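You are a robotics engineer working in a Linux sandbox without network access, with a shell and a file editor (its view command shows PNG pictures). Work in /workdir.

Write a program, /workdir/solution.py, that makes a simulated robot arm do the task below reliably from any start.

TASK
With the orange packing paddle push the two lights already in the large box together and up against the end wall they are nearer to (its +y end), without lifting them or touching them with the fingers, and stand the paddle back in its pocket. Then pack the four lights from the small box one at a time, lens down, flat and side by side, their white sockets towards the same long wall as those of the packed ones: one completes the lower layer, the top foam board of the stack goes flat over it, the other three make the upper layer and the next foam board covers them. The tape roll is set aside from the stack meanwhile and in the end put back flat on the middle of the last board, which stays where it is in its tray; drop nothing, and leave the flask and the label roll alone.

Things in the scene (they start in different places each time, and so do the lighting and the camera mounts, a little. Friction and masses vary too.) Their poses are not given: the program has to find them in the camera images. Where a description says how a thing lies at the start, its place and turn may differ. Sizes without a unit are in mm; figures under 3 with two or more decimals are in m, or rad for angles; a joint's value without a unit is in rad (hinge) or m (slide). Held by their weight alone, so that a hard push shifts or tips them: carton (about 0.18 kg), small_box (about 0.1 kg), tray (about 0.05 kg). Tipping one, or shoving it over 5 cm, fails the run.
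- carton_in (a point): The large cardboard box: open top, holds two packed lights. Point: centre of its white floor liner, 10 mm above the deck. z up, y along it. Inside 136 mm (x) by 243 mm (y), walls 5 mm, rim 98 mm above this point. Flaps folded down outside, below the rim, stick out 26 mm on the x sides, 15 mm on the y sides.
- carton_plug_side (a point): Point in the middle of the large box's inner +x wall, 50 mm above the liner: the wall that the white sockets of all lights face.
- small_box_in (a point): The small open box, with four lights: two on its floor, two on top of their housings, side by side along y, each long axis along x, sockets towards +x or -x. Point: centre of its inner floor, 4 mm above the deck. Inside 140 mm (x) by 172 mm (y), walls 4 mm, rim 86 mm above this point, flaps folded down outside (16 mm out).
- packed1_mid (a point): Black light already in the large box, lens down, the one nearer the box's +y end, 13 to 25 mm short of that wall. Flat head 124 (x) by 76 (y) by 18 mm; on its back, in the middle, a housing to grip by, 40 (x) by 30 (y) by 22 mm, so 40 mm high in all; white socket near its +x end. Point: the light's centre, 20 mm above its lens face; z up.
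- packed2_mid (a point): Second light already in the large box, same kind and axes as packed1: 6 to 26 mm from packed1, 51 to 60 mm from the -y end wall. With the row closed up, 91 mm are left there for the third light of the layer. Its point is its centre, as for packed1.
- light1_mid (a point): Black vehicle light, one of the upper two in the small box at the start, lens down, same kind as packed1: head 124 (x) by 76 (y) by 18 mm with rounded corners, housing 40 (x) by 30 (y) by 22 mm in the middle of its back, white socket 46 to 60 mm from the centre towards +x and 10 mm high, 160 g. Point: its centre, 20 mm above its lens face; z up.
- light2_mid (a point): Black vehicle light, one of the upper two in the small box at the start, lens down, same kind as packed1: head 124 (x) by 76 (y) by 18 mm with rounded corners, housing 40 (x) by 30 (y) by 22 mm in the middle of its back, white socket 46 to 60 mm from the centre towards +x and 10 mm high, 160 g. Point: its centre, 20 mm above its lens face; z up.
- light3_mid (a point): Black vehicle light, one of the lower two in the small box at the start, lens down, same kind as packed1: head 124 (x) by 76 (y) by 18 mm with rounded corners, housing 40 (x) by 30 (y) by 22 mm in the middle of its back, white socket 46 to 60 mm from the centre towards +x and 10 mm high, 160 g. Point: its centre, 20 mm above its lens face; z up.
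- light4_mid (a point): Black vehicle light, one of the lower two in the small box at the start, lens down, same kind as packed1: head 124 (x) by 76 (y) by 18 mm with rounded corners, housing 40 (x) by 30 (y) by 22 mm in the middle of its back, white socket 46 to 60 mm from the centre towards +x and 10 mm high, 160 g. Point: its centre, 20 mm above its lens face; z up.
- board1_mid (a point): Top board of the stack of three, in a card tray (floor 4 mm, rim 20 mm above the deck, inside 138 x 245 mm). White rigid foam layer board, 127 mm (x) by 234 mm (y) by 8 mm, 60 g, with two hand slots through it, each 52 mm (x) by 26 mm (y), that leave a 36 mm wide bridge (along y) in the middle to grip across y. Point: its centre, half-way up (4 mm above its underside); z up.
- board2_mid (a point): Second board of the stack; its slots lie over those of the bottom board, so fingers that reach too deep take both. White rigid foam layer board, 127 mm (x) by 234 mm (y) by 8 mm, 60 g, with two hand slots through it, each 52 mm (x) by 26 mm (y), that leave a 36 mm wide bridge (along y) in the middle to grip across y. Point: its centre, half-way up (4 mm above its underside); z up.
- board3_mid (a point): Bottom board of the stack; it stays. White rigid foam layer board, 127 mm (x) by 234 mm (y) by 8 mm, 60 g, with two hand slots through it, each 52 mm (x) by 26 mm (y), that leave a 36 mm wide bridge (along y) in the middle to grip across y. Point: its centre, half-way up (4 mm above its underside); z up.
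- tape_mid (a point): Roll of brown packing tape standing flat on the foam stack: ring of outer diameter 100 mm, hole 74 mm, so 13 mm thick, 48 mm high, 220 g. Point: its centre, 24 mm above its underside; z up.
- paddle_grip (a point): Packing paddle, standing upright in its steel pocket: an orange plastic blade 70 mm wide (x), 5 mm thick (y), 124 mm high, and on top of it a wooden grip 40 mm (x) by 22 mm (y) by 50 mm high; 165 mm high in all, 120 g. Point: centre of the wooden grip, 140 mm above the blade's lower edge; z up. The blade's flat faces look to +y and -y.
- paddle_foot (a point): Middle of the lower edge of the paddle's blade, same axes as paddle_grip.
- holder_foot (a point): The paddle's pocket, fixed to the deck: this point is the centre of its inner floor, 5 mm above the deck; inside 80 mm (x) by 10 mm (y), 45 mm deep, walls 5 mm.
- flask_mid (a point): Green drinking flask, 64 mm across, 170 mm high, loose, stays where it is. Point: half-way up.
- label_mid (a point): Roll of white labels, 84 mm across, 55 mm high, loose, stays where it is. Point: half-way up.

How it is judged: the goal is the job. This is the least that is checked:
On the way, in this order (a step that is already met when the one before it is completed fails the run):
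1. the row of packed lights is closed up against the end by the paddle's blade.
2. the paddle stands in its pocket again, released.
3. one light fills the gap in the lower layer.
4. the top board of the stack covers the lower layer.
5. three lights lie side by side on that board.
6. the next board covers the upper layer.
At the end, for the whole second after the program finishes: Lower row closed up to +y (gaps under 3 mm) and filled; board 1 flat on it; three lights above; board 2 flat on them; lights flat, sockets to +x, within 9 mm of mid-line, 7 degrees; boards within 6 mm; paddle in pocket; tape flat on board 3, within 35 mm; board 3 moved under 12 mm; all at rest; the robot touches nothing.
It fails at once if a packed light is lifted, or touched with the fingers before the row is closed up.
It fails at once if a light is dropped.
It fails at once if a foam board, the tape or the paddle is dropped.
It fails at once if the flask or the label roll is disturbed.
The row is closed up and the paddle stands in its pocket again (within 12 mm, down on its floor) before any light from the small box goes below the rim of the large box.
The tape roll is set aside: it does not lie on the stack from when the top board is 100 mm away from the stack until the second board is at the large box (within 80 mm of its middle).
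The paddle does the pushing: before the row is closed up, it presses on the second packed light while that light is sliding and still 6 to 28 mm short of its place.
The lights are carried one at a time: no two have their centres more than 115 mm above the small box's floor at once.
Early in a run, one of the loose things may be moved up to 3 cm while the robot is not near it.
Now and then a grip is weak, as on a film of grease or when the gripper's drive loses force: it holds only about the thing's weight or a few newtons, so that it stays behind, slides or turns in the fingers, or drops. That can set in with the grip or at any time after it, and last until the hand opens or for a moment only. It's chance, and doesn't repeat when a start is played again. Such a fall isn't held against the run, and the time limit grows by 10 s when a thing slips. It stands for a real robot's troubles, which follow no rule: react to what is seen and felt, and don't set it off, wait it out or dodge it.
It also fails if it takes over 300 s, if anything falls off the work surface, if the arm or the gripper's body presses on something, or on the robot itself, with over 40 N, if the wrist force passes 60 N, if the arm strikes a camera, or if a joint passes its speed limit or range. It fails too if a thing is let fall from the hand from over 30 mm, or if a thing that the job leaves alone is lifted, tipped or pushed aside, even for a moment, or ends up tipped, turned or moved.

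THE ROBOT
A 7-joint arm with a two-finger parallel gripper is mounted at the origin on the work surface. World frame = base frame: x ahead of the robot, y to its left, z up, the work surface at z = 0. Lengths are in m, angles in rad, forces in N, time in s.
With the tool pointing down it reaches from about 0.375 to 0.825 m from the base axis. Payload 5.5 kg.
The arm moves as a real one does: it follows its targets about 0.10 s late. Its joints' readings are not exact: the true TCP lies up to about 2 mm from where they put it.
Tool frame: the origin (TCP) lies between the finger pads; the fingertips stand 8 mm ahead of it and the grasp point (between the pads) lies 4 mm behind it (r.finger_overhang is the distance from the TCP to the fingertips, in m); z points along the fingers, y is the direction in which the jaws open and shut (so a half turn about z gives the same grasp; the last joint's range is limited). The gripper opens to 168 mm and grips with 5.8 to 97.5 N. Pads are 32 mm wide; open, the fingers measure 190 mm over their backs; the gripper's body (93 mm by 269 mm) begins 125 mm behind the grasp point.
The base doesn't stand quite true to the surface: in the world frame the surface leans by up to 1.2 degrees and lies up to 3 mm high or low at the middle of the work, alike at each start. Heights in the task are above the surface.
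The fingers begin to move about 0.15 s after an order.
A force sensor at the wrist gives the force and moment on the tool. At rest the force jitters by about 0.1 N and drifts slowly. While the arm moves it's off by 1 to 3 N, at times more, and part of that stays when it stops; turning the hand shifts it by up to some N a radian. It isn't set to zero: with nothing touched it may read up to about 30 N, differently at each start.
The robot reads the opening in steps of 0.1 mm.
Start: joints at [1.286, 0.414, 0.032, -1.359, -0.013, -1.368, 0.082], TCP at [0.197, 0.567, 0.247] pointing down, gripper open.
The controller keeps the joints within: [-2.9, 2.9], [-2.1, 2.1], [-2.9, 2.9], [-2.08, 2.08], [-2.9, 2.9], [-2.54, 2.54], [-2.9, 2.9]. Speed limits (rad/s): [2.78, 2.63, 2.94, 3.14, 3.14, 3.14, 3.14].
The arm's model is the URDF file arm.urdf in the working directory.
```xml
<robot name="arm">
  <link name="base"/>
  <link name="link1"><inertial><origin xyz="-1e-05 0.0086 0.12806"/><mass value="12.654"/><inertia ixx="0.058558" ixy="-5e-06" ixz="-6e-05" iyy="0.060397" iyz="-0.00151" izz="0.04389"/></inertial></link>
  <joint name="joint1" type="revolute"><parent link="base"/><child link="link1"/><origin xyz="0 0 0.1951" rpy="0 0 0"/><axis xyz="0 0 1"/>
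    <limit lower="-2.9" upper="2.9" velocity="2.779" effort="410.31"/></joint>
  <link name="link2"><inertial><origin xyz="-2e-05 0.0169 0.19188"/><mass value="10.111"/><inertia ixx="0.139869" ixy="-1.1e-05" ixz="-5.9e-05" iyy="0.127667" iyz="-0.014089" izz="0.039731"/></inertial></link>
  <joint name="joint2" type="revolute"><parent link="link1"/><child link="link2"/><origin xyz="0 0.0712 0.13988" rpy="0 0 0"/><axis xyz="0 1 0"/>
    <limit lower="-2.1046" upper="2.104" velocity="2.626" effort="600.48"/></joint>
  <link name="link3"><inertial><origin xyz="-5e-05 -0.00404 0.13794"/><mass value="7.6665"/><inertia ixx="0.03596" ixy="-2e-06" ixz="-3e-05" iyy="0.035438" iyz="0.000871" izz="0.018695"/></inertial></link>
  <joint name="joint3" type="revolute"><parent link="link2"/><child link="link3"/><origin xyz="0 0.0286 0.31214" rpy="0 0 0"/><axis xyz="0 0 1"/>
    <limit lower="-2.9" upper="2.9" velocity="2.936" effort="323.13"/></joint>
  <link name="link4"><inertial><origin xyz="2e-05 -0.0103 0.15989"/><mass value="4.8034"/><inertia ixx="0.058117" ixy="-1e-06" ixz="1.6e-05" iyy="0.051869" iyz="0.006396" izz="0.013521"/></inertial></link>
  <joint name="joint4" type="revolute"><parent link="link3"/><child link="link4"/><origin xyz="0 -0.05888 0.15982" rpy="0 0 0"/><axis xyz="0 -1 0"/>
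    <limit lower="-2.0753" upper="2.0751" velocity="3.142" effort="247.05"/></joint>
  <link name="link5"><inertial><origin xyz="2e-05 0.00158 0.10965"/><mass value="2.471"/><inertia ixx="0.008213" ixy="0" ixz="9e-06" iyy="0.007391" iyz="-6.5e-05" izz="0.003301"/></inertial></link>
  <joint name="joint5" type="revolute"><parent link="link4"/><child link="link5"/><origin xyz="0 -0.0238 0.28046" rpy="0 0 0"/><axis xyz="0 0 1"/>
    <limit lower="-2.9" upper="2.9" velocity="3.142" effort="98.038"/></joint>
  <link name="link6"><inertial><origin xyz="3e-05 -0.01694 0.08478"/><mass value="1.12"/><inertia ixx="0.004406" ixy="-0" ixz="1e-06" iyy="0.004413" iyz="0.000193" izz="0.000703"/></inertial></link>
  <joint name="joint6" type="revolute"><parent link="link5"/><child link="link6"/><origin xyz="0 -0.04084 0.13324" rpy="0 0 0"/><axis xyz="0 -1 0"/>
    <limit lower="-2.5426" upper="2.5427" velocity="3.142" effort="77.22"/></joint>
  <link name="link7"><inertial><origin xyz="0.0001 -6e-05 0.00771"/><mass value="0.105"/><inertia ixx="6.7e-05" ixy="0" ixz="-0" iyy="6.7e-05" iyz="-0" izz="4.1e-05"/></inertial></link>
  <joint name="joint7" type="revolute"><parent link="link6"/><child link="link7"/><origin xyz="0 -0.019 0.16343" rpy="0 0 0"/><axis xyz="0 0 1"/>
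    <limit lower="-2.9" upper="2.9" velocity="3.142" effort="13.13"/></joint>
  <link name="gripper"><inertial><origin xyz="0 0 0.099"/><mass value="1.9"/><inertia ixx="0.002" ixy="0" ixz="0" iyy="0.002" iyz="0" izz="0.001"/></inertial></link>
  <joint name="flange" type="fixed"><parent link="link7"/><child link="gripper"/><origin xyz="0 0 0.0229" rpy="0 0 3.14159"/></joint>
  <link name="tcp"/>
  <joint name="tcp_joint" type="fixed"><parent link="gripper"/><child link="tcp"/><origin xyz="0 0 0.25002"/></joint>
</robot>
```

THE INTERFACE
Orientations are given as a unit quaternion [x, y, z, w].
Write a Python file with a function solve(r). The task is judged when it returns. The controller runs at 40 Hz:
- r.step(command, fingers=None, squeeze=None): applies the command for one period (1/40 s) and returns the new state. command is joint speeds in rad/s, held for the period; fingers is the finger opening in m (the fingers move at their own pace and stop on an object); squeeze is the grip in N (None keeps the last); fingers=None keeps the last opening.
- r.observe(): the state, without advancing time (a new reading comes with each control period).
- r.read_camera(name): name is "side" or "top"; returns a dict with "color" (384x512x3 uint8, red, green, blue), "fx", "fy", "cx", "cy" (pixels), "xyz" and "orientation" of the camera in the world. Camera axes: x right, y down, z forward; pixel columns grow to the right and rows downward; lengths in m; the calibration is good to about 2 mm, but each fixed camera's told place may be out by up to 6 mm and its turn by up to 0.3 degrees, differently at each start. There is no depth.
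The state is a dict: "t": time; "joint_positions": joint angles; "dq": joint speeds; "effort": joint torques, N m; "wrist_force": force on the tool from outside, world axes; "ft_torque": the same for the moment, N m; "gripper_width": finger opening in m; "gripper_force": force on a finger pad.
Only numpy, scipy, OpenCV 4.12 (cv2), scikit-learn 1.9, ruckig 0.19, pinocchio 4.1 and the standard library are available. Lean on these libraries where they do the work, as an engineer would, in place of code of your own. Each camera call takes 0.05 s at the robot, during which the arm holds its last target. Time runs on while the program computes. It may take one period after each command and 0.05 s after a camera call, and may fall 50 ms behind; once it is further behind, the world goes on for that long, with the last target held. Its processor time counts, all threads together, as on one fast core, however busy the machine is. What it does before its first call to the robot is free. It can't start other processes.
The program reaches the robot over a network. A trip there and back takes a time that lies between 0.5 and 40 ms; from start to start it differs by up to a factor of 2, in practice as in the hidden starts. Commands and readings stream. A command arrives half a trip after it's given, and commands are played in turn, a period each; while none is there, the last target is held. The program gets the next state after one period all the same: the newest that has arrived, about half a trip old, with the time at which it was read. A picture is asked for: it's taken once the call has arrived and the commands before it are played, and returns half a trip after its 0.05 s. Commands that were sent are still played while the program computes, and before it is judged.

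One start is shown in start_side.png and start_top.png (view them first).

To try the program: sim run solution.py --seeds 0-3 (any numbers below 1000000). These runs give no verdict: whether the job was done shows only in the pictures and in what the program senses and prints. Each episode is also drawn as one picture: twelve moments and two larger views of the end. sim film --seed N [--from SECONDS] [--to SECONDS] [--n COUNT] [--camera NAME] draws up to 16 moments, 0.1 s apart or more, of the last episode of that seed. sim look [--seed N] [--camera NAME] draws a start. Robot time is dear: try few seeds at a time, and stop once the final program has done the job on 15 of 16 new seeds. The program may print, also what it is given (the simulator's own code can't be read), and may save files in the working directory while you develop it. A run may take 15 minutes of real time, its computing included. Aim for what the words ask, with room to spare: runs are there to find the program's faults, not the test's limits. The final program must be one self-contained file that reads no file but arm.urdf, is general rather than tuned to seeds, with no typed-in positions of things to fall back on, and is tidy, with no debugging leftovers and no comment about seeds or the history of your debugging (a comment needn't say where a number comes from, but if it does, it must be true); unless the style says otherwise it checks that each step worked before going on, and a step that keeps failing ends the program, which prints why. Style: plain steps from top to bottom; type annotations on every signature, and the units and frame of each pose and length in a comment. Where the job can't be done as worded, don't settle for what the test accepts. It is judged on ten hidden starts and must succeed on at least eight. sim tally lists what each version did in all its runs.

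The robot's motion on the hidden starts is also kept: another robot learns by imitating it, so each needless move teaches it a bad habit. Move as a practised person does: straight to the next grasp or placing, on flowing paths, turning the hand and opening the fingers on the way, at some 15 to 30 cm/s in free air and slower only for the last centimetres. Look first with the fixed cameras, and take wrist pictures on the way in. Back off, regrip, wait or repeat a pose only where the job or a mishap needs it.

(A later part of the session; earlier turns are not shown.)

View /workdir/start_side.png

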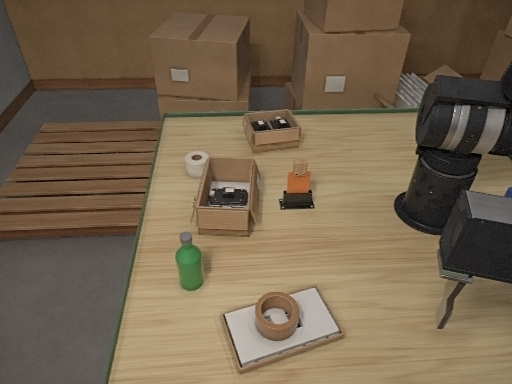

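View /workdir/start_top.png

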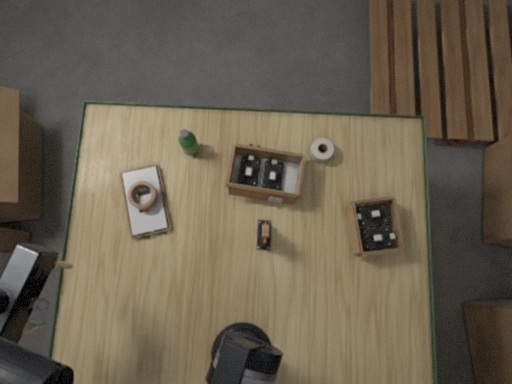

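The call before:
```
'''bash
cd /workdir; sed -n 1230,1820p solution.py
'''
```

```text
    return grid[inland & (radius > 0.455) & (radius < 0.765)]


def survey(scene: Scene) -> Kit:
    """Find all things in the first pictures, and calibrate the cameras against each other."""
    scene.look()
    carton, small_box = find_boxes(scene)
    tray, boards, tape = find_stack(scene)
    pocket, paddle = find_paddle(scene)
    flask, label_roll = find_bystanders(scene)
    for holder in (carton, small_box, tray, pocket):
        scene.locate(holder, pair=True)
    pocket.pose[:2] = paddle.pose[:2] = (pocket.pose[:2] + paddle.pose[:2]) / 2  # two measures of one place
    scene.calibrate(["side"])  # the top camera sees the hand against the clutter beside the deck
    return Kit(carton, scene.contents(carton), small_box, tray, boards, tape, pocket, paddle, flask, label_roll,
               inland_spots(scene.views["top"]))


def find_fallen(scene: Scene, thing: Thing, guesses: Sequence[Array]) -> Literal["flat", "askew", "lost"]:
    """Find a light, a board or the tape wherever it has come to lie, and tell how it lies.

    Of the guessed deck-frame poses and those that the top picture suggests, it takes the one that
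    explains most of what the other things leave unexplained. Its height is chosen in the same way.
    """
    top, others = scene.views["top"], [t for t in scene.things if t is not thing]
    yaws = np.add.outer((0.0, np.pi) if thing.shape is LIGHT else (0.0,), np.linspace(-0.2, 0.2, 5)).ravel()

    def seen_at(pose: Array, z: float) -> Thing:
        """The thing at height z (m), where the top camera would see it as it does at the given pose."""
        trial = Thing(thing.name, thing.shape, at_height(top, pose, thing.shape.size[2], z))
        trial.holder = next((t for t in others if t.shape in FLOORS and t.distance(trial.pose) == 0), None)
        return trial

    def laid_flat(pose: Array) -> Thing:
        """As `seen_at`, on the highest surface that there is under its middle."""
        return seen_at(pose, max([0.0] + [FLOORS.get(t.shape, t.top) for t in others if t.distance(pose) == 0]))

    def matched(trial: Thing) -> Thing:
        trial.match = snap(top, [*others, trial], [trial], 0.012, yaws)
        return trial

    def merit(trial: Thing) -> float:
        return sum(explained(view, others, trial) for view in scene.views.values())

    if thing.shape is LIGHT:
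        suggested = light_poses(top, 0.03, 9)[:6]
    else:
        suggested = (board_poses if thing.shape is BOARD else tape_poses)(top, 0.03, np.ones(PLAN.shape[:2], bool))
    trials = [laid_flat(pose) for pose in [*guesses, *suggested]]
    trials += [seen_at(t.pose, t.holder.top) for t in trials if t.holder and t.shape is BOARD]  # on a rim
    found = max(map(matched, trials), key=lambda t: merit(t) * max(t.match, 0.0) ** 2)
    for _ in range(2):
        refine(top, [*others, found], [found])
        found = matched(max((seen_at(found.pose, z) for z in np.arange(0.0, 0.125, 0.005)), key=merit))
    refine(top, [*others, found], [found])
    if merit(found) < 15 or found.missing:
        return "lost"

    flat = laid_flat(found.pose)
    lies_flat = merit(flat) > 0.985 * merit(found) - 10 or abs(found.pose[2] - flat.pose[2]) < 0.003
    if flat.holder and flat.pose[2] < flat.holder.top:
        lies_flat &= flat.holder.distance(flat.corners).max() < 0.002
    thing.pose, thing.holder = (flat.pose, flat.holder) if lies_flat else (found.pose, found.holder)
    if thing.shape is LIGHT:
        thing.facing = sum(socket_evidence(view, scene.things, thing) for view in scene.views.values())
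        scene.face_right_way(thing, top)
    return "flat" if lies_flat else "askew"


# ---------------------------------------------------------------------------------------------
# Handling
# ---------------------------------------------------------------------------------------------

@dataclass(frozen=True)
class Grip:
    """How one kind of thing is held."""
    width: float  # m, of the part between the pads
    play: float  # m, left on each side by the open fingers
    height: float  # m, of the fingertips above the thing's underside
    squeeze: float  # N, low enough for the thing to slide before the wrist is overloaded
    sink_speed: float  # m/s
    symmetry: float  # rad, the turn after which the thing lies the same


GRIPS = {LIGHT: Grip(0.030, 0.007, 0.0225, 16.0, 0.15, 2 * np.pi),
         BOARD: Grip(0.036, 0.0075, 0.002, 16.0, 0.11, np.pi),
         TAPE: Grip(0.100, 0.012, 0.018, 16.0, 0.15, np.pi),
         PADDLE: Grip(0.022, 0.016, 0.118, 20.0, 0.12, np.pi)}
RELEASE_PLAY, REGRIP_PLAY = 0.0065, 0.004  # m, left on each side by the fingers when they let go
HEADROOM = 0.015  # m, kept above everything that is passed over
BODY_BERTH = 0.06  # m, kept between the hand's body and the middle of the flask or the paddle
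WRIST_OFFSET, WRIST_RANGE = 0.09, 2.83  # rad: the last joint stands at about bearing + offset - yaw
TRIES = 5


@dataclass
class Place:
    """Where a thing is to go."""
    base: Thing | None
    offset: ArrayLike  # the pose in the frame of the base, or in the deck frame if there is none
    aside: float = 0.0  # m: the thing comes down this far towards -y of its place, and moves over when low
    slack: float = 0.007  # m: how far off the thing's corners may lie

    @property
    def pose(self) -> Array:
        """In the deck frame."""
        return shifted(self.base.pose if self.base else np.zeros(4), *self.offset)

    @property
    def holder(self) -> Thing | None:
        return self.base and (self.base.holder or self.base)

    def miss(self, thing: Thing) -> float:
        """How far (m) a thing's corners were last seen to be off, along any of this place's axes."""
        *gap, yaw = relative(thing.pose, self.pose)
        skew = 0.0 if thing.shape is TAPE else abs(wrap(yaw, GRIPS[thing.shape].symmetry))
        return float((np.abs(gap) + skew * np.r_[thing.shape.size[1::-1], 0.0]).max())

    def holds(self, thing: Thing) -> bool:
        """Whether the thing was last seen lying here."""
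        return self.miss(thing) < self.slack and not thing.missing


def turned(pose: Array, period: float) -> list[Array]:
    """A deck-frame pose of the hand, turned by all whole periods (rad) that the last joint allows."""
    options = [shifted(pose, yaw=k * period) for k in range(-4, 5)]
    return [p for p in options if abs(bearing(pose) + WRIST_OFFSET - p[3]) < WRIST_RANGE]


def grasps(thing: Thing, place: Place) -> list[tuple[Array, Array]]:
    """The pairs of deck-frame hand poses, at a thing and at its place, that the wrist can turn between."""
    grip = GRIPS[thing.shape]
    return [(pick, put) for pick in turned(shifted(thing.pose, z=grip.height), np.pi)
            for put in turned(shifted(place.pose, z=grip.height, yaw=pick[3] - thing.pose[3]), grip.symmetry)]


class Packer:
    """Picks things up, carries them and puts them down."""

    def __init__(self, robot: Any) -> None:
        self.arm = Arm(robot)
        self.scene = Scene(self.arm)
        self.kit = survey(self.scene)
        self.in_hand = np.zeros(4)  # the held thing's pose in the hand's frame
        self.placed: dict[Thing, Place] = {}  # to keep an eye on: the lights, and what was put down last
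        self.misses: dict[Thing, float] = {}  # m, how far off its place each thing was last seen

    # --- Paths and poses ---

    def travel(self, goal: Array, creep: float = 0.008, last: float = 0.0) -> Array:
        """A path for the hand to a deck-frame pose, over everything on the way. See `arch`."""
        held, obstacles = self.scene.held, self.scene.standing()
        radius = 0.015 + (np.hypot(*held.shape.size[:2]) if held else 0.08)  # m, kept clear round the hand
        hang = -self.in_hand[2] if held else 0.0  # m below the fingertips

        def floor(poses: Array) -> Array:
            distances, tops = np.array([t.distance(poses) for t in obstacles]), np.array([[t.top] for t in obstacles])
            for_load = (tops * (distances < radius)).max(axis=0) + HEADROOM + hang
            for_body = (tops * (distances < 0.16)).max(axis=0) + HEADROOM - BODY_UNDERSIDE
            for_elbow = np.sqrt(np.maximum(0.465 ** 2 - (poses[:, :2] ** 2).sum(axis=1), 0.0)) - 0.1
            return np.max([for_load, for_body, for_elbow], axis=0)

        return arch(self.arm.pose, goal, floor, GRIPS[held.shape].sink_speed if held else 0.16, creep, last)

    def hand_for(self, pose: Array) -> Array:
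        """The hand's pose that gives the held thing a pose with the least turn, both in the deck frame."""
        hand = shifted(pose, *relative(np.zeros(4), self.in_hand))
        options = turned(hand, GRIPS[self.scene.held.shape].symmetry)
        if not options:
            raise Mishap("the wrist cannot turn that far")
        return min(options, key=lambda p: abs(p[3] - self.arm.pose[3]))

    def grasp_pose(self, thing: Thing, place: Place) -> Array:
        """The hand's deck-frame pose for the grasp that needs least turning, there and on to the place."""
        grip, yaw = GRIPS[thing.shape], self.arm.pose[3]
        if thing.shape is TAPE:
            thing.pose[3] = place.pose[3]
        pick, put = min(grasps(thing, place),
                        key=lambda pair: abs(pair[0][3] - yaw) + abs(pair[1][3] - pair[0][3]) + 0.2 * abs(pair[1][3]))
        rise = 0.0  # m: grip higher up if the hand's body would come down on the flask or the paddle
        for hand in (pick, put) if thing.shape in (LIGHT, TAPE) else ():
            for tall in (self.kit.flask, self.kit.paddle):
                if Thing("hand", HAND_BODY, hand).distance(tall.pose) < BODY_BERTH:
                    rise = max(rise, tall.top + 0.003 - BODY_UNDERSIDE - hand[2])
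        box = thing.holder
        if thing.shape is LIGHT and box and box.shape in LENGTHS:  # the fingers flare: keep them off the rim
            y = relative(pick, box.pose)[1]
            finger = np.interp(box.top - pick[2], (0.040, 0.075), (0.011, 0.021))  # m thick at the rim
            excess = abs(y) + grip.width / 2 + grip.play + finger - LENGTHS[box.shape] / 2
            pick[:3] -= turn(box.pose[3])[:, 1] * np.sign(y) * np.clip(excess, 0.0, 0.004)
        return shifted(pick, z=rise)

    def free_place(self, thing: Thing, yaw: float) -> Place:
        """The nearest bare spot on the deck with room for the hand and a thing at a yaw (rad)."""
        kit, spots = self.kit, self.kit.inland
        others = [t for t in self.scene.things if t is not thing]
        room = np.maximum(thing.shape.size[:2], (0.0, GRIPS[thing.shape].width / 2 + 0.03)) + 0.02  # m each way
        free = np.min([t.distance(spots) for t in others], axis=0) > room.min()
        for corner in outline(*(2 * room - room.min())) @ turn(yaw)[:2, :2].T:
            free &= np.min([t.distance(spots + corner) for t in others], axis=0) > room.min() / 2
        body = Thing("hand", HAND_BODY, np.array([0.0, 0.0, 0.0, yaw]))
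        for tall in (kit.flask, kit.paddle):
            free &= body.distance(tall.pose[:2] - spots) > BODY_BERTH + 0.01
        if not free.any():
            raise Failure(f"there is no room to put the {thing.name} aside")
        best = min(spots[free], key=lambda spot: apart(spot, thing.pose) + 0.3 * apart(spot, kit.carton.pose))
        return Place(None, np.r_[best, 0.0, yaw], slack=0.03)

    # --- The parts of a move ---

    def reach_for(self, thing: Thing, place: Place, doubt: float = 0.0) -> None:
        """Bring the open fingers round a thing. If it may lie `doubt` (m) higher, feel the way down."""
        arm, grip = self.arm, GRIPS[thing.shape]
        arm.settle_fingers()
        hand, opening = shifted(self.grasp_pose(thing, place), z=doubt), grip.width + 2 * grip.play
        if doubt == 0:
            arm.follow(self.travel(hand), opening)
            return
        arm.follow(self.travel(hand, 0.02, TOUCH_SPEED), opening)
        if arm.touch_down(doubt):
            arm.move_to(shifted(arm.pose, z=0.0015), CREEP_SPEED)

    def open_fingers(self, thing: Thing, play: float) -> None:
        """Let go of a thing, by `play` (m) on each side. It returns as the fingers begin to move."""
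        self.arm.opening, self.arm.grip_width = GRIPS[thing.shape].width + 2 * play, None
        self.arm.wait(0.15)

    def close_on(self, thing: Thing, meanwhile: Callable[[], None] = lambda: None) -> None:
        """Close the fingers on a thing and check the grip. `meanwhile` is done as they close."""
        arm, grip = self.arm, GRIPS[thing.shape]
        for attempt in range(TRIES):
            arm.opening, arm.squeeze = grip.width - 0.015, grip.squeeze
            arm.wait(0.2)
            if attempt == 0:
                meanwhile()
            arm.settle_fingers()
            width, force = arm.state["gripper_width"], arm.state["gripper_force"]
            if abs(width - grip.width) > 0.004:
                raise Slip(f"the fingers closed to {width * 1000:.0f} mm")
            arm.wait(PERIOD)
            if max(force, arm.state["gripper_force"]) > 0.6 * grip.squeeze:
                x, _, z, yaw = relative(thing.pose, arm.pose)
                self.in_hand = np.array([x, 0.0, z, np.pi * round(yaw / np.pi)])  # the pads centre and square it
                self.scene.held, arm.grip_width, arm.weakened = thing, width, False
                return
            print(f"{thing.name}: the grip is weak")
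            self.open_fingers(thing, REGRIP_PLAY)
            arm.settle_fingers()
        raise Failure("the gripper has no force")

    def regrip(self, z: float) -> None:
        """Take a new grip on the held thing, which stands on something z (m) above the deck."""
        arm, thing = self.arm, self.scene.held
        thing.pose = shifted(arm.pose, *self.in_hand)
        thing.pose[2] = z
        self.open_fingers(thing, REGRIP_PLAY)
        arm.settle_fingers()
        too_high = arm.pose[2] - z - GRIPS[thing.shape].height
        if too_high > 0.002 and thing.shape is PADDLE:
            arm.move_to(shifted(arm.pose, z=-too_high), CREEP_SPEED)
        self.close_on(thing)

    def carry(self, route: Callable[[], Array]) -> None:
        """Carry the held thing along a path. If the grip fails as it lifts, set it back and grip anew."""
        arm, start = self.arm, self.arm.pose
        for _ in range(TRIES):
            try:
                arm.follow(route())
                return
            except WeakGrip as mishap:
                print(f"{self.scene.held.name}: {mishap}")
                arm.move_to(start, 0.06)
                self.regrip(start[2] + self.in_hand[2])
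        raise Failure("the gripper keeps losing its force")

    def has_landed(self, pose: Array, slack: float) -> bool:
        """Whether the held thing, had it slid down, can stand within `slack` (m) of a deck-frame pose."""
        slide = self.scene.held.shape.size[2] + self.in_hand[2] - 0.004  # m, the most that the pads allow
        now = shifted(self.arm.pose, *self.in_hand)
        return apart(now, pose) < slack and now[2] - pose[2] < slide

    def put_down(self, place: Place, doubt: float = 0.0) -> None:
        """Carry the held thing to a place, feel it land, let go, and take pictures for the next step.

        `doubt` (m) is how much lower or higher in the fingers the thing may be than it is thought to.
        """
        arm, thing = self.arm, self.scene.held

        def route() -> Array:
            aside = shifted(place.pose, y=place.aside) - place.pose
            path = self.travel(self.hand_for(shifted(place.pose, z=doubt + 0.0007)) - aside, 0.012, TOUCH_SPEED)
            over = stroke(aside, CREEP_SPEED)
            return overlay(path, over, len(path) - len(over) - 2)

        try:
            self.carry(route)
            arm.touch_down(2 * doubt + 0.0022)
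        except Bump:
            if not self.has_landed(place.pose, 0.002 + place.aside):
                raise
            print(f"{thing.name}: it landed early, having slid in the fingers")
        thing.pose, thing.holder = shifted(arm.measured(), *self.in_hand), place.holder
        thing.pose[2] = place.pose[2]
        if thing.shape is LIGHT:
            thing.facing = 0.4  # so that one clear view to the contrary outweighs it
        self.open_fingers(thing, RELEASE_PLAY)
        self.scene.look()
        self.scene.held = None

    def look_ahead(self, place: Place) -> None:
        """With the hand at a thing, sight the hand, what was put down before, and the thing's place."""
        self.scene.look()
        self.scene.calibrate()
        for thing in [*self.placed, place.base]:
            if thing:
                self.scene.refresh(thing)

    # --- Mishaps ---

    def stand_back(self, spot: Array, other_side: bool = False) -> None:
        """Swing the empty hand to the side, so that both cameras see a deck-frame spot, and look."""
        arm, heading = self.arm, bearing(spot)
        heading += 0.75 if (heading < -0.45) != other_side else -0.7
        yaw = np.clip(arm.pose[3], heading - 2.0, heading + 2.0)
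        arm.follow(self.travel(np.r_[turn(heading) @ (0.52, 0.0, 0.23), yaw]))
        arm.wait(0.2)
        self.scene.look()

    def sort_out(self, thing: Thing, guesses: Sequence[Array]) -> None:
        """Free the hand and find a thing, perhaps at guessed deck-frame poses. If askew, lay it flat."""
        arm, scene, grip = self.arm, self.scene, GRIPS[thing.shape]
        for _ in range(TRIES):
            if scene.held:
                thing.pose = shifted(arm.pose, *self.in_hand)
            if arm.grip_width is not None:
                aside = self.free_place(thing, thing.pose[3])
                self.put_down(aside, doubt=0.025)
                guesses = [aside.pose]
            elif arm.opening < arm.state["gripper_width"] + 0.001:
                self.open_fingers(thing, RELEASE_PLAY)
            arm.settle_fingers()
            scene.held = None
            for other_side in (False, True):
                self.stand_back(thing.pose, other_side)
                lies = find_fallen(scene, thing, guesses)
                if lies != "lost":
                    break
            else:
                raise Failure(f"cannot find the {thing.name}; it may have fallen on its side or its back")
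            if lies == "flat":
                scene.refresh(thing)
                return
            print(f"{thing.name}: it does not lie flat")
            thing.pose[2] -= 0.008  # take it deeply, since it slopes
            self.reach_for(thing, Place(None, thing.pose), doubt=thing.shape.size[2] - grip.height + 0.02)
            self.close_on(thing)
            self.in_hand[2] = -grip.height
        raise Failure(f"cannot get the {thing.name} to lie flat")

    def mend_placed(self) -> bool:
        """If a thing that was put down is seen to lie wrong, let go, put it right, and return True."""
        self.misses |= {thing: place.miss(thing) for thing, place in self.placed.items()}
        wrong = [(thing, place) for thing, place in self.placed.items() if not place.holds(thing)]
        self.placed = {thing: place for thing, place in self.placed.items() if thing.shape is LIGHT}
        if wrong and self.scene.held:
            self.open_fingers(self.scene.held, RELEASE_PLAY)
            self.scene.held = None
        for thing, place in wrong:
            print(f"{thing.name}: it does not lie where it was put")
            self.transfer(thing, place, lost=True)
        return bool(wrong)

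    # --- A whole move ---

    def transfer(self, thing: Thing, place: Place, lost: bool = False) -> None:
        """Move a light, a board or the tape to a place. If it is `lost`, search for it first."""
        source, doubt = thing.pose.copy(), 0.0  # deck frame; m, about the height at which it lies
        self.placed.pop(thing, None)
        for _ in range(TRIES):
            try:
                if lost:
                    self.sort_out(thing, [source, place.pose])
                    lost, doubt = False, 0.006
                    if place.holds(thing):
                        break
                self.scene.refresh(thing)
                if thing.guessed or thing.missing or thing.facing < 0.15:
                    print(f"{thing.name}: it has not been seen clearly")
                    self.stand_back(thing.pose)
                    self.scene.refresh(thing)
                if not grasps(thing, place):  # too far for the wrist: turn it in two goes
                    halfway = [self.free_place(thing, thing.pose[3] + yaw) for yaw in (np.pi / 2, -np.pi / 2)]
                    self.transfer(thing, max(halfway, key=lambda p: len(grasps(thing, p))))
                    del self.placed[thing]
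                    continue
                source = thing.pose.copy()
                self.reach_for(thing, place, doubt)
                self.close_on(thing, lambda: self.look_ahead(place))
                if not self.mend_placed():
                    self.put_down(place, doubt)
                    break
            except Mishap as mishap:
                print(f"{thing.name}: {mishap}")
                lost = True
        else:
            raise Failure(f"cannot get the {thing.name} to its place")
        self.placed[thing] = place


# ---------------------------------------------------------------------------------------------
# The job
# ---------------------------------------------------------------------------------------------

ROW_END = CARTON_LENGTH / 2 - 2 * LIGHT_WIDTH  # m, the y in the carton's frame at which the closed row ends
SEAM = 0.0015  # m, left between a light and its neighbour


def row_gap(kit: Kit) -> float:
    """How far (m) the second packed light was last seen to lie short of its place."""
    return ROW_END + LIGHT_WIDTH / 2 - relative(kit.packed[1].pose, kit.carton.pose)[1]


def take_paddle(packer: Packer) -> None:
    """Grip the paddle. Its pocket is fixed and narrow, so sight the hand there before closing."""
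    arm, scene, kit = packer.arm, packer.scene, packer.kit
    along = np.clip(relative(kit.paddle.pose, kit.pocket.pose)[0], -0.005, 0.005)  # m, pocket's frame
    in_pocket, in_carton = Place(kit.pocket, (along, 0.0, POCKET_FLOOR, 0.0)), Place(kit.carton, np.zeros(4))
    kit.paddle.pose = in_pocket.pose
    packer.reach_for(kit.paddle, in_carton)
    arm.wait(0.15)
    scene.look()
    scene.calibrate()
    kit.paddle.pose = in_pocket.pose
    hand = packer.grasp_pose(kit.paddle, in_carton)
    if apart(hand, arm.pose) > 0.0008:
        arm.move_to(hand, CREEP_SPEED)
    packer.close_on(kit.paddle, lambda: scene.refresh(kit.carton))


def push_row(packer: Packer) -> None:
    """Put the blade down behind the second light and push until the carton just begins to give."""
    arm, scene, kit, carton = packer.arm, packer.scene, packer.kit, packer.kit.carton
    behind = ROW_END - row_gap(kit) - 0.016  # m, y in the carton's frame
    hover = 0.004  # m, of the blade above the carton's floor

    def blade_at(y: float, z: float = hover) -> Array:
        """The paddle's deck-frame pose with its +y face at y, and z above the floor, in the carton (m)."""
        return shifted(carton.pose, y=y - BLADE_THICKNESS / 2, z=CARTON_FLOOR + z)

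    def renew_grip() -> None:
        print("paddle: it may have slid in the fingers")
        packer.regrip(CARTON_FLOOR)
        arm.move_to(shifted(arm.pose, z=hover), CREEP_SPEED)

    try:
        packer.carry(lambda: packer.travel(packer.hand_for(blade_at(behind))))
    except Bump:
        if not packer.has_landed(blade_at(behind, 0.0), 0.003):
            raise
        renew_grip()
    for _ in range(TRIES):
        if arm.weakened:
            arm.touch_down(hover + 0.001)
            renew_grip()
        arm.move_to(packer.hand_for(blade_at(ROW_END + 0.003)), 0.04)
        arm.wait(0.15)
        scene.look()
        for light, widths in zip(kit.packed, (1.5, 0.5)):  # look for them where they should now be
            x = relative(light.pose, carton.pose)[0]
            light.pose = shifted(carton.pose, x, ROW_END + widths * LIGHT_WIDTH, CARTON_FLOOR)
        scene.calibrate()
        scene.refresh(carton)
        arm.move_to(arm.pose + shifted(carton.pose, y=-0.004) - carton.pose, 0.04)  # so as not to lift the light
        if row_gap(kit) < 0.004 and not arm.weakened:
            return
    raise Failure("the row does not close up")


def return_paddle(packer: Packer) -> None:
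    """Stand the paddle in its pocket. If the blade meets the rim, try a little to either side."""
    offsets = (0, 0), (0, 0.0025), (0, -0.0025), (0.006, 0), (-0.006, 0), (0.012, 0), (-0.012, 0)  # m, pocket's frame
    for x, y in offsets:
        try:
            packer.put_down(Place(packer.kit.pocket, (x, y, POCKET_FLOOR, 0.0)))
            return
        except Bump as mishap:
            print(f"paddle: {mishap}")
            packer.in_hand[2] = POCKET_RIM - packer.arm.deepest
    raise Failure("the paddle does not go into its pocket")


def find_paddle_again(packer: Packer) -> None:
    """After a slip, check that the paddle has stayed in its pocket."""
    scene, kit = packer.scene, packer.kit
    packer.open_fingers(kit.paddle, GRIPS[PADDLE].play)
    scene.held, kit.paddle.pose = None, shifted(kit.pocket.pose, z=POCKET_FLOOR)
    packer.stand_back(packer.arm.pose)
    scene.refresh(kit.pocket)
    others = [t for t in scene.things if t is not kit.paddle]
    if max(explained(view, others, kit.paddle) for view in scene.views.values()) < 30:
        raise Failure("the paddle has fallen")


def close_row(packer: Packer) -> None:
    """Close up the row with the paddle and stand the paddle back."""
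    arm, scene, kit = packer.arm, packer.scene, packer.kit
    for _ in range(TRIES):
        try:
            if not scene.held:
                take_paddle(packer)
            push_row(packer)
            return_paddle(packer)
        except Bump as mishap:
            print(f"paddle: {mishap}")
            arm.move_to(shifted(arm.pose, z=0.02), 0.1)
            scene.look()
        except Slip as mishap:
            print(f"paddle: {mishap}")
            find_paddle_again(packer)
        scene.refresh(kit.carton)
        if not scene.held and row_gap(kit) < 0.0025:
            return
    raise Failure("cannot close up the row")


def pack_light(packer: Packer, z: float, limit: float) -> float:
    """Pack the next light at z, up against y = limit (m, carton's frame); return the next limit."""
    scene, kit = packer.scene, packer.kit
    light = max(scene.contents(kit.small_box), key=lambda t: t.pose[2] - 0.01 * apart(t.pose, kit.carton.pose))
    spare = limit + CARTON_LENGTH / 2 - LIGHT_WIDTH  # m, left beside it
    offset = (0.0, limit - SEAM - LIGHT_WIDTH / 2, z, 0.0)  # carton's frame
    packer.transfer(light, Place(kit.carton, offset, aside=min(spare / 2 - SEAM, 0.006)))
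    return limit - SEAM - LIGHT_WIDTH


def finish(packer: Packer) -> None:
    """Lift the hand clear of the tape and check that the tape lies where it should."""
    arm, scene = packer.arm, packer.scene
    for _ in range(TRIES):
        arm.settle_fingers()
        arm.move_to(shifted(arm.pose, z=0.12), LIFT_SPEED)
        arm.wait(0.15)
        scene.look()
        scene.refresh(packer.kit.tape)
        if not packer.mend_placed():
            return
    raise Failure("things do not stay where they are put")


def do_job(packer: Packer) -> None:
    """The job, step by step. Each thing put down is checked before the next one is lifted."""
    scene, kit = packer.scene, packer.kit
    first_board = CARTON_FLOOR + LIGHT_HEIGHT  # m above the deck, of each layer's underside
    upper_layer = first_board + BOARD_HEIGHT
    second_board = upper_layer + LIGHT_HEIGHT

    # Close up the row, and fill the lower layer.
    close_row(packer)
    scene.refresh(kit.flask)
    pack_light(packer, CARTON_FLOOR, ROW_END)

    # Set the tape aside, and cover the lower layer.
    for thing in (kit.tray, kit.flask, kit.label_roll):
        scene.refresh(thing)
    packer.transfer(kit.tape, packer.free_place(kit.tape, kit.tray.pose[3]))
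    packer.transfer(kit.boards[0], Place(kit.carton, (0.0, 0.0, first_board, 0.0)))

    # Pack the upper layer from the +y end on, and cover it.
    limit = CARTON_LENGTH / 2  # m, y in the carton's frame
    for _ in range(3):
        limit = pack_light(packer, upper_layer, limit)
    packer.transfer(kit.boards[1], Place(kit.carton, (0.0, 0.0, second_board, 0.0)))

    # Put the tape back on the middle of the last board.
    packer.transfer(kit.tape, Place(kit.boards[2], (0.0, 0.0, BOARD_HEIGHT, 0.0), slack=0.015))
    finish(packer)


def solve(r: Any) -> None:
    """Do the job with the robot r, and print how it ended."""
    cv2.setNumThreads(1)
    try:
        packer = Packer(r)
        do_job(packer)
    except (Failure, Mishap) as reason:
        print(f"Stopped: {reason}")
        return
    misses = ", ".join(f"{thing.name} {miss * 1000:.1f}" for thing, miss in packer.misses.items())
    print(f"Done. Seen off their places, in mm: row {row_gap(packer.kit) * 1000:.1f}, {misses}")
```

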